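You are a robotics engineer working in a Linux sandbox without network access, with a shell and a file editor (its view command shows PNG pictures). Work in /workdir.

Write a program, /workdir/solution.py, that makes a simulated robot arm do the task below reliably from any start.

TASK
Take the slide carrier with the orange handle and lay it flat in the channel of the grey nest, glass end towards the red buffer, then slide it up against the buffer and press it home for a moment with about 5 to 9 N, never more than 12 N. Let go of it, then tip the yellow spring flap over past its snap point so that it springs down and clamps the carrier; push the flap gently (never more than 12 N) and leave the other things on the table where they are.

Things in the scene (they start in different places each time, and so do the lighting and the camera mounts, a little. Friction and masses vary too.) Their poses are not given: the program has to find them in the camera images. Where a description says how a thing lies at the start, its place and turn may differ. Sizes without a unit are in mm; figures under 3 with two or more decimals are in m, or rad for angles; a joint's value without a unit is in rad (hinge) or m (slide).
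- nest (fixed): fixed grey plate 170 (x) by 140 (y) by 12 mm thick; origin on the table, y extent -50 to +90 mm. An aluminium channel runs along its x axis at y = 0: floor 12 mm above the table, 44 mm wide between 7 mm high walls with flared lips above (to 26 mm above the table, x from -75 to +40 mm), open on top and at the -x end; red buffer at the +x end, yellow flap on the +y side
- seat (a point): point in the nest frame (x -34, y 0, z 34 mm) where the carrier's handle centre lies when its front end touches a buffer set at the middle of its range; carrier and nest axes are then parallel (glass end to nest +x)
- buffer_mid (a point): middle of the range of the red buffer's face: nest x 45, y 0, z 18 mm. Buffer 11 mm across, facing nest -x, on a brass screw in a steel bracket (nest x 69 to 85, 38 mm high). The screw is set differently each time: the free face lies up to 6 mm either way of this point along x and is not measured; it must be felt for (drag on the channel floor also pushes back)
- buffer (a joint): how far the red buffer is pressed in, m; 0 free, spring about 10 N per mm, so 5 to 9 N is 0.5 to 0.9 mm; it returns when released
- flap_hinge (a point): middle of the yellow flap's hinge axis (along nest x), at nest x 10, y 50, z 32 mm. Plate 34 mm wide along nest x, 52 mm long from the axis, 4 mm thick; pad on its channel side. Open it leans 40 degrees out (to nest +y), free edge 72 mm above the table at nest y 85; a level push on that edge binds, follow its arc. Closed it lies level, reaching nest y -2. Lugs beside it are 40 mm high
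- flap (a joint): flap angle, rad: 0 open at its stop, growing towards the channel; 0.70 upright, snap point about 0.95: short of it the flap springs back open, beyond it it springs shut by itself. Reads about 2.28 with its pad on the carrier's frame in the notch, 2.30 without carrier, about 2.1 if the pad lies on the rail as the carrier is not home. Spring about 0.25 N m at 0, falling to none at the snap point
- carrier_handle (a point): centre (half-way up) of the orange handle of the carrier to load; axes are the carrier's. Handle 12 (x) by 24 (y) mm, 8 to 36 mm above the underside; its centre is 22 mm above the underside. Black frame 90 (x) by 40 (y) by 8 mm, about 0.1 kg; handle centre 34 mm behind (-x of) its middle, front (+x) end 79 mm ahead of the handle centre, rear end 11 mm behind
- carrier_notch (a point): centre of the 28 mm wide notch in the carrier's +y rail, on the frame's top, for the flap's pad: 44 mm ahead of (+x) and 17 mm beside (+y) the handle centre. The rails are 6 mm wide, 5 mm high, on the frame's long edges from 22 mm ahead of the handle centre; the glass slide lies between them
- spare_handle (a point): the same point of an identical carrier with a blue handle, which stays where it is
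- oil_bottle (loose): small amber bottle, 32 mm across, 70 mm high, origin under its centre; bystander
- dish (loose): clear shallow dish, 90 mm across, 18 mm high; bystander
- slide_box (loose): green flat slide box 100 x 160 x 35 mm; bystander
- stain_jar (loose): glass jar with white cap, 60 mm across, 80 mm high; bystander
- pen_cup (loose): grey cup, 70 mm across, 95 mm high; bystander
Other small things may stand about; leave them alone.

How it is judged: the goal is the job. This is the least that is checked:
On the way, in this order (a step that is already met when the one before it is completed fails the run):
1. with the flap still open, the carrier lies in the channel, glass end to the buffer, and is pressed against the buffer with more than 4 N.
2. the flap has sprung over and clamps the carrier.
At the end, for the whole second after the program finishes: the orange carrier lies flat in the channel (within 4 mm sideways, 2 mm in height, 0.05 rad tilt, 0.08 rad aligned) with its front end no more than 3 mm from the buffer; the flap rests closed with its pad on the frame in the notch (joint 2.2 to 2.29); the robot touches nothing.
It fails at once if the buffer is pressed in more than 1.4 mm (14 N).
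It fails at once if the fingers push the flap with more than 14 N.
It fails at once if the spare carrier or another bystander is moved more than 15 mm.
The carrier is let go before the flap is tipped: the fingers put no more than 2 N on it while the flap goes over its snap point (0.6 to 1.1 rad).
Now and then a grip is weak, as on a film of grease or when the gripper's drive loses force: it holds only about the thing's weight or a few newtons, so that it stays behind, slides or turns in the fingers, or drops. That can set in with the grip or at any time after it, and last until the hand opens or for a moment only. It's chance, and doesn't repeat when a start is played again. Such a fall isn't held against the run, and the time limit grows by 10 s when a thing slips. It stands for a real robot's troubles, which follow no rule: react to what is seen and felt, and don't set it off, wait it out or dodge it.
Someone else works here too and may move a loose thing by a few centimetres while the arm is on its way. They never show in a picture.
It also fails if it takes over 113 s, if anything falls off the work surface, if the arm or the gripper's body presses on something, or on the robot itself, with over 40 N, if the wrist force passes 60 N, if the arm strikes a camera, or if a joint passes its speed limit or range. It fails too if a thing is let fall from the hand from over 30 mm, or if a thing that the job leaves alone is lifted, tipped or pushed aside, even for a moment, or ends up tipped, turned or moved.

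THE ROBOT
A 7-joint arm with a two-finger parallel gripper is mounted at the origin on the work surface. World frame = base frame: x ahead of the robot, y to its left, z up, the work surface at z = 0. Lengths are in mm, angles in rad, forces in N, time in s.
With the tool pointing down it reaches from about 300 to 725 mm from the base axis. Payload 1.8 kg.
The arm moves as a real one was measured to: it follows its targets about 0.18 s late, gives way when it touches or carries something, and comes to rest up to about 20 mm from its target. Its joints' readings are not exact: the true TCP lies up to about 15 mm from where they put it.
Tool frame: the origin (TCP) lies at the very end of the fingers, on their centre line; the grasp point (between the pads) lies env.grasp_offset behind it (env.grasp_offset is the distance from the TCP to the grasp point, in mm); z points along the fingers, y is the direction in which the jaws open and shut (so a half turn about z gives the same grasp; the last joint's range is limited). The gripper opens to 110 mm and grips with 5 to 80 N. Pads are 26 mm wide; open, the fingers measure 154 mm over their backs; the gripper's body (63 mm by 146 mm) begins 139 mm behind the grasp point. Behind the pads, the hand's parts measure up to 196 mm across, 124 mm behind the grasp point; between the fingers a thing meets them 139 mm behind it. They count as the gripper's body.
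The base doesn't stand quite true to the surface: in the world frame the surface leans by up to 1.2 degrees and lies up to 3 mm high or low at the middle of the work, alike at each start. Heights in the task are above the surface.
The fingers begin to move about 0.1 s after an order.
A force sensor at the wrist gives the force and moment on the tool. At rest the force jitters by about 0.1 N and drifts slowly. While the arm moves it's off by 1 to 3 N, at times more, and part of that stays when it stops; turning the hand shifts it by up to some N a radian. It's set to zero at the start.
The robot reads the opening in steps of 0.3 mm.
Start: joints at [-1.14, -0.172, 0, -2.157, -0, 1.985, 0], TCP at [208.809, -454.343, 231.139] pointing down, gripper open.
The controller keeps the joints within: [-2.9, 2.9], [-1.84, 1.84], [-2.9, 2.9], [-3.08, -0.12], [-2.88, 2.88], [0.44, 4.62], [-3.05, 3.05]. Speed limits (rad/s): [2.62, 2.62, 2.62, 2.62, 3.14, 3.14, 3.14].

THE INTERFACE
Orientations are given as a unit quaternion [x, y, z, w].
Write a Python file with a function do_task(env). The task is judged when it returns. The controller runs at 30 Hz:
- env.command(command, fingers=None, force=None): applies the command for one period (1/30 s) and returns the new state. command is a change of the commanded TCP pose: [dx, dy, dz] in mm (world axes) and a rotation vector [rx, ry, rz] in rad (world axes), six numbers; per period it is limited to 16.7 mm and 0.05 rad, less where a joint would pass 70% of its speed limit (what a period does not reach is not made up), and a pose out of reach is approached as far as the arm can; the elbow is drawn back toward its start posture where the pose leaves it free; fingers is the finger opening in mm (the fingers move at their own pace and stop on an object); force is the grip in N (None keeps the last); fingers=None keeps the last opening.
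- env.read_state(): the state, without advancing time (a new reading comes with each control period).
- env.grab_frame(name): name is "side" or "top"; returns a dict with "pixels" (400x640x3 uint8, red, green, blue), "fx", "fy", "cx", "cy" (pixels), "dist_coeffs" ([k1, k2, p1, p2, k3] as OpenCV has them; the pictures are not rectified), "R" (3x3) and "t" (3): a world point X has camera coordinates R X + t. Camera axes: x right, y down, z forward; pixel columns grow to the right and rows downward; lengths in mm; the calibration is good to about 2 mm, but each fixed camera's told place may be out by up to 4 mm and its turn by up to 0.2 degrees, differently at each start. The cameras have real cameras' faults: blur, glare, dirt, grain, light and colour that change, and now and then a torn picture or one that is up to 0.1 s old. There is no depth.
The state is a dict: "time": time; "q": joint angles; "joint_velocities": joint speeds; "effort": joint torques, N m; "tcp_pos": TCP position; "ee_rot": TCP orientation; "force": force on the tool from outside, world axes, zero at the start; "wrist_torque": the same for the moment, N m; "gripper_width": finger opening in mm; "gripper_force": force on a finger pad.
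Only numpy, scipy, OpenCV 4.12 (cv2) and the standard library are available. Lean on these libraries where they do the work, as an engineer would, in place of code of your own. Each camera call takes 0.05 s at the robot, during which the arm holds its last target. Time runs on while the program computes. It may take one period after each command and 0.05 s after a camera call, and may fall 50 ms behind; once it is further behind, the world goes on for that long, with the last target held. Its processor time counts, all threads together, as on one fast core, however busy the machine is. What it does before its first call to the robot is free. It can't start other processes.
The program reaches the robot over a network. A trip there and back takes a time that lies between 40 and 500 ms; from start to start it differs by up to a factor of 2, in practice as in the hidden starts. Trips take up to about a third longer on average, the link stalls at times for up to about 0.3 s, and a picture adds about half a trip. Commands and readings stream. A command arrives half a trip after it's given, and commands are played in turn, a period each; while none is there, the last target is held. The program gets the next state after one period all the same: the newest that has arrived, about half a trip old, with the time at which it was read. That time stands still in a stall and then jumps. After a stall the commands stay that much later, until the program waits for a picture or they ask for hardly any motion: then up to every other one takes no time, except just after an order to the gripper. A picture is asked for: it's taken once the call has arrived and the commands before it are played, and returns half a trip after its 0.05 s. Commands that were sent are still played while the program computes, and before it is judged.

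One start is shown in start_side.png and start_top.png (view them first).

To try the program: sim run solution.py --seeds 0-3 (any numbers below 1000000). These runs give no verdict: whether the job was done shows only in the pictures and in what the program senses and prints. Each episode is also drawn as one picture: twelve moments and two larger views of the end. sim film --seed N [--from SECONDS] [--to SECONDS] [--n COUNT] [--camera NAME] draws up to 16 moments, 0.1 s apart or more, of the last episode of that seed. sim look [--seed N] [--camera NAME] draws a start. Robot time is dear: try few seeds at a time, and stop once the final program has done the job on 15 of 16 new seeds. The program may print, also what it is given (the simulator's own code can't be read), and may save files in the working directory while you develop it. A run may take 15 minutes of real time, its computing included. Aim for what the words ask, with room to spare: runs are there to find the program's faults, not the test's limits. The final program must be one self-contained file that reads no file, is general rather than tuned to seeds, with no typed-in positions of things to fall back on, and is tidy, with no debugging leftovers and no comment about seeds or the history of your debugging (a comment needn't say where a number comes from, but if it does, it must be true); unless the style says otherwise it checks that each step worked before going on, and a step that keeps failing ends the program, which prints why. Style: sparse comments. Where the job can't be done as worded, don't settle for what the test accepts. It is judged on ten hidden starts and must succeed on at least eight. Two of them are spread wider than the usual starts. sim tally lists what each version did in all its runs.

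View /workdir/start_side.png

View /workdir/start_top.png

```bash
cd /workdir; ls -la; sim --help; sim run --help; sim look --help; sim film --help; nproc; python3 -V
```

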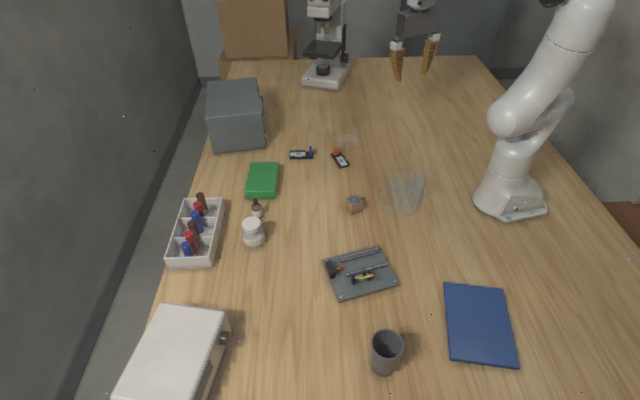

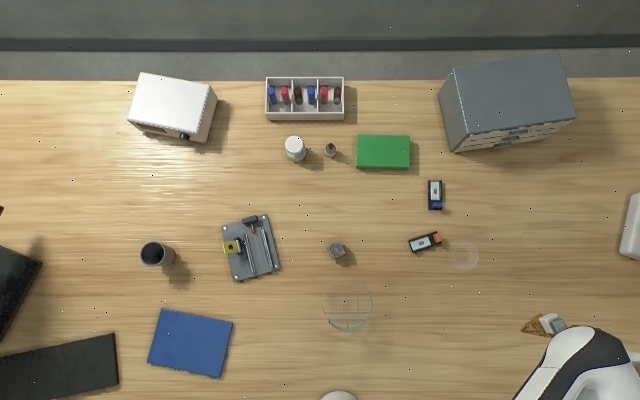

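```text
total 576
drwxr-xr-x  3 agent agent   4096 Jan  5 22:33 .
drwxr-xr-x 23 root  root    4096 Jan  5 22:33 ..
drwxr-xr-x  2 agent agent   4096 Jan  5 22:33 pics
-rw-r--r--  1 agent agent 303735 Jan  1  1970 start_side.png
-rw-r--r--  1 agent agent 267567 Jan  1  1970 start_top.png
usage: sim [-h] {run,look,film,tally} ...

positional arguments:
  {run,look,film,tally}

options:
  -h, --help            show this help message and exit
usage: sim run [-h] [--seeds SEEDS] [--film] program

positional arguments:
  program

options:
  -h, --help     show this help message and exit
  --seeds SEEDS
  --film
usage: sim look [-h] [--seed SEED] [--camera CAMERA]

options:
  -h, --help       show this help message and exit
  --seed SEED
  --camera CAMERA
usage: sim film [-h] [--seed SEED] [--from START] [--to STOP] [--n N]
                [--camera CAMERA]

options:
  -h, --help       show this help message and exit
  --seed SEED
  --from START
  --to STOP
  --n N
  --camera CAMERA
4
Python 3.13.15
```

```bash
cd /workdir; mkdir -p d; cat > cap.py <<'E'
import numpy as np, pickle, time, os
def do_task(env):
    s=env.read_state(); print(s, env.grasp_offset, [a for a in dir(env) if a[0]!='_'])
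    fr={'top':[], 'side':[]}
    for i in range(5):
        for n in fr:
            fr[n].append(env.grab_frame(n))
        print(env.read_state()['time'])
    for n in fr: print({k:v for k,v in fr[n][0].items() if k!='pixels'})
    pickle.dump(fr,open('d/cap_%d.pkl'%(time.time()*1000),'wb'))
E
time sim run cap.py --seeds 0-3; ls d pics; sim look --seed 5; sim tally
```

```text
seed 0: ran (6.03 s)
  peaks (forces smoothed over 0.04 s; joint_speed as a share of its limit): {'wrist_N': 0.08, 'joint_speed': 0.0}
  printed:
    {'time': 0.0, 'q': array([-1.14000261e+00, -1.71210103e-01,  5.19786883e-06, -2.15902137e+00,
           -1.39904534e-07,  1.98499397e+00,  5.11206553e-06]), 'joint_velocities': array([-0.00211675, -0.00072224, -0.00189861,  0.00014944,  0.0009397 ,
            0.0034087 ,  0.0005499 ]), 'effort': array([ -0.35057553, -27.17423738,  -0.56196103,  25.45439155,
             0.71396202,   2.72879038,   0.06484384]), 'tcp_pos': array([ 208.37271321, -453.39032281,  229.78649664]), 'ee_rot': array([ 8.41899452e-01, -5.39632587e-01, -1.18621741e-03, -7.59719723e-04]), 'force': array([0., 0., 0.]), 'wrist_torque': array([-0.00197721, -0.00127893, -0.00297403]), 'gripper_force': 0.0, 'gripper_width': 110.422} 18.9 ['Unreachable', 'command', 'grab_frame', 'grasp_offset', 'read_state']
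    0.7583
    1.7333
    2.675
    3.65
    4.6
    {'fx': 397.3, 'fy': 397.3, 'cx': 322.7, 'cy': 207.2, 'dist_coeffs': array([0.0292, 0.    , 0.    , 0.    , 0.    ]), 'R': array([[-0.00584895, -0.99994399, -0.00882031],
           [-0.98251729,  0.0073879 , -0.18602473],
           [ 0.18607947,  0.00757806, -0.98250547]]), 't': array([  41.82863832,  568.04793215, 1086.38827255])}
    {'fx': 385.01666666666665, 'fy': 385.1333333333334, 'cx': 322.5444444444445, 'cy': 201.2722222222222, 'dist_coeffs': array([ 5.900e-03, -4.444e-02, -1.500e-04, -7.000e-05,  3.001e-02]), 'R': array([[-0.99986603, -0.01530701,  0.00579886],
           [-0.01462165,  0.67598041, -0.73677452],
           [ 0.0073579 , -0.7367606 , -0.67611366]]), 't': array([ 571.23003894,   19.77898499, 1202.27745744])}
seed 1: ran (4.84 s)
  peaks (forces smoothed over 0.04 s; joint_speed as a share of its limit): {'wrist_N': 0.08, 'joint_speed': 0.0}
  printed:
    {'time': 0.0, 'q': array([-1.13999936e+00, -1.71207121e-01,  6.60630477e-07, -2.15902460e+00,
            7.79157790e-07,  1.98500257e+00, -1.31863476e-06]), 'joint_velocities': array([-1.79695302e-03,  8.99214362e-05,  2.27371429e-03,  2.04132036e-03,
            1.21421286e-03,  1.74872504e-03,  1.17642983e-03]), 'effort': array([ -0.34833992, -27.15760235,  -0.55396396,  25.4741937 ,
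             0.7287803 ,   2.7351794 ,   0.06458338]), 'tcp_pos': array([ 208.37301477, -453.39161882,  229.78423068]), 'ee_rot': array([ 8.41900760e-01, -5.39630549e-01, -1.18477490e-03, -7.59759973e-04]), 'force': array([0., 0., 0.]), 'wrist_torque': array([ 0.0029348 , -0.0067147 ,  0.00198661]), 'gripper_force': 0.0, 'gripper_width': 110.422} 18.9 ['Unreachable', 'command', 'grab_frame', 'grasp_offset', 'read_state']
    0.575
    1.325
    2.0333
    2.725
    3.4417
    {'fx': 397.3, 'fy': 397.3, 'cx': 322.7, 'cy': 207.2, 'dist_coeffs': array([0.0292, 0.    , 0.    , 0.    , 0.    ]), 'R': array([[-0.01984045, -0.9997048 , -0.01402407],
           [-0.98076694,  0.02218492, -0.19391761],
           [ 0.19417149,  0.00990693, -0.98091757]]), 't': array([  62.50006975,  565.49297607, 1106.62582663])}
    {'fx': 385.01666666666665, 'fy': 385.1333333333334, 'cx': 322.5444444444445, 'cy': 201.2722222222222, 'dist_coeffs': array([ 5.900e-03, -4.444e-02, -1.500e-04, -7.000e-05,  3.001e-02]), 'R': array([[-0.99953197,  0.01730912, -0.02522384],
           [ 0.03025127,  0.68190942, -0.73081079],
           [ 0.00455068, -0.7312318 , -0.68211388]]), 't': array([ 567.37101094,  -14.92554462, 1224.22441739])}
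seed 2: ran (6.52 s)
  peaks (forces smoothed over 0.04 s; joint_speed as a share of its limit): {'wrist_N': 0.08, 'joint_speed': 0.0}
  printed:
    {'time': 0.0, 'q': array([-1.13999498e+00, -1.71207010e-01,  2.75312398e-06, -2.15902167e+00,
           -2.76052808e-06,  1.98500518e+00,  8.49601296e-07]), 'joint_velocities': array([ 0.00143339,  0.00096247,  0.0012231 , -0.00144487,  0.00094425,
            0.00063287,  0.00050043]), 'effort': array([ -0.35087563, -27.17287142,  -0.57882634,  25.45421011,
             0.71851937,   2.72991938,   0.04685042]), 'tcp_pos': array([ 208.37589058, -453.39267035,  229.78578622]), 'ee_rot': array([ 8.41902302e-01, -5.39628151e-01, -1.18346072e-03, -7.56775484e-04]), 'force': array([0., 0., 0.]), 'wrist_torque': array([ 0.00073912,  0.00385604, -0.00210014]), 'gripper_force': 0.0, 'gripper_width': 110.422} 18.9 ['Unreachable', 'command', 'grab_frame', 'grasp_offset', 'read_state']
    0.875
    1.975
    3.025
    4.025
    5.0667
    {'fx': 397.3, 'fy': 397.3, 'cx': 322.7, 'cy': 207.2, 'dist_coeffs': array([0.0292, 0.    , 0.    , 0.    , 0.    ]), 'R': array([[ 0.01451788, -0.99973933,  0.01762114],
           [-0.98189618, -0.01758301, -0.18860203],
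           [ 0.1888627 , -0.01456403, -0.9818955 ]]), 't': array([  30.61054916,  571.49011405, 1112.2850265 ])}
    {'fx': 385.01666666666665, 'fy': 385.1333333333334, 'cx': 322.5444444444445, 'cy': 201.2722222222222, 'dist_coeffs': array([ 5.900e-03, -4.444e-02, -1.500e-04, -7.000e-05,  3.001e-02]), 'R': array([[-0.99966161, -0.02539333, -0.00564289],
           [-0.01324723,  0.68365488, -0.72968521],
           [ 0.02238692, -0.72936354, -0.68375993]]), 't': array([ 584.99086059,   20.87513841, 1230.43759888])}
seed 3: ran (7.39 s)
  peaks (forces smoothed over 0.04 s; joint_speed as a share of its limit): {'wrist_N': 0.08, 'joint_speed': 0.0}
  printed:
    {'time': 0.0, 'q': array([-1.13999814e+00, -1.71207595e-01, -4.96411988e-07, -2.15902204e+00,
            5.15796908e-06,  1.98500086e+00,  1.87550964e-06]), 'joint_velocities': array([ 0.00029187,  0.00139408, -0.00051903, -0.0009357 , -0.00011526,
           -0.00124188,  0.00021524]), 'effort': array([ -0.33398674, -27.16576769,  -0.57014137,  25.43901811,
             0.71808689,   2.73957477,   0.06805518]), 'tcp_pos': array([ 208.37442895, -453.39157535,  229.78552767]), 'ee_rot': array([ 8.41899445e-01, -5.39632603e-01, -1.18308426e-03, -7.61169829e-04]), 'force': array([0., 0., 0.]), 'wrist_torque': array([-0.00195324, -0.00271536, -0.00415225]), 'gripper_force': 0.0, 'gripper_width': 110.422} 18.9 ['Unreachable', 'command', 'grab_frame', 'grasp_offset', 'read_state']
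    0.9667
    2.2
    3.4667
    4.6833
    5.9167
    {'fx': 397.3, 'fy': 397.3, 'cx': 322.7, 'cy': 207.2, 'dist_coeffs': array([0.0292, 0.    , 0.    , 0.    , 0.    ]), 'R': array([[ 0.02320561, -0.99956309, -0.01830633],
           [-0.98688053, -0.01997701, -0.16021155],
           [ 0.15977585,  0.02178397, -0.98691293]]), 't': array([  53.43190734,  552.26432815, 1125.93494338])}
    {'fx': 385.01666666666665, 'fy': 385.1333333333334, 'cx': 322.5444444444445, 'cy': 201.2722222222222, 'dist_coeffs': array([ 5.900e-03, -4.444e-02, -1.500e-04, -7.000e-05,  3.001e-02]), 'R': array([[-0.99990758, -0.01349551, -0.00164541],
           [-0.00761478,  0.65619095, -0.75455646],
           [ 0.01126283, -0.75447419, -0.65623307]]), 't': array([ 555.68289648,   33.2360234 , 1215.96427785])}
4 run
d:
cap_1799188481174.pkl
cap_1799188481765.pkl
cap_1799188481879.pkl
cap_1799188482177.pkl

pics:
picture: /workdir/pics/look_1.png
version 1, cap.py: 4 runs, on seeds 0-3; peak wrist force 0 N, highest fall 0 mm, largest shift of a thing to be left alone 0 mm
The program as it stands hasn't run.

real	0m9.822s
user	0m0.024s
sys	0m0.011s
```

```bash
cd /workdir; cat > v.py <<'E'
import pickle,glob,cv2,numpy as np
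fs=sorted(glob.glob('d/cap_*.pkl'))
rows=[]
for f in fs:
    d=pickle.load(open(f,'rb'))
    rows.append(np.hstack([d[n][0]['pixels'] for n in ('top','side')]))
cv2.imwrite('a.png',np.vstack(rows)[:,:,::-1])
E
python3 v.py; python3 -c "
import cv2,numpy as np
a=cv2.imread('start_top.png');b=cv2.imread('start_side.png')
def c(a,x,y): return cv2.resize(a[y-45:y+45,x-45:x+45],None,fx=6,fy=6,interpolation=cv2.INTER_CUBIC)
cv2.imwrite('b.png',np.vstack([np.hstack([c(a,250,247),c(a,430,220),c(a,560,330)]),np.hstack([c(b,360,273),c(b,320,155),c(b,415,46)])]))"; python3 -c "import matplotlib, mujoco"
```

View /workdir/a.png

View /workdir/b.png

View /workdir/pics/look_1.png

```text
Traceback (most recent call last):
  File "<string>", line 1, in <module>
    import matplotlib, mujoco
ModuleNotFoundError: No module named 'matplotlib'
```

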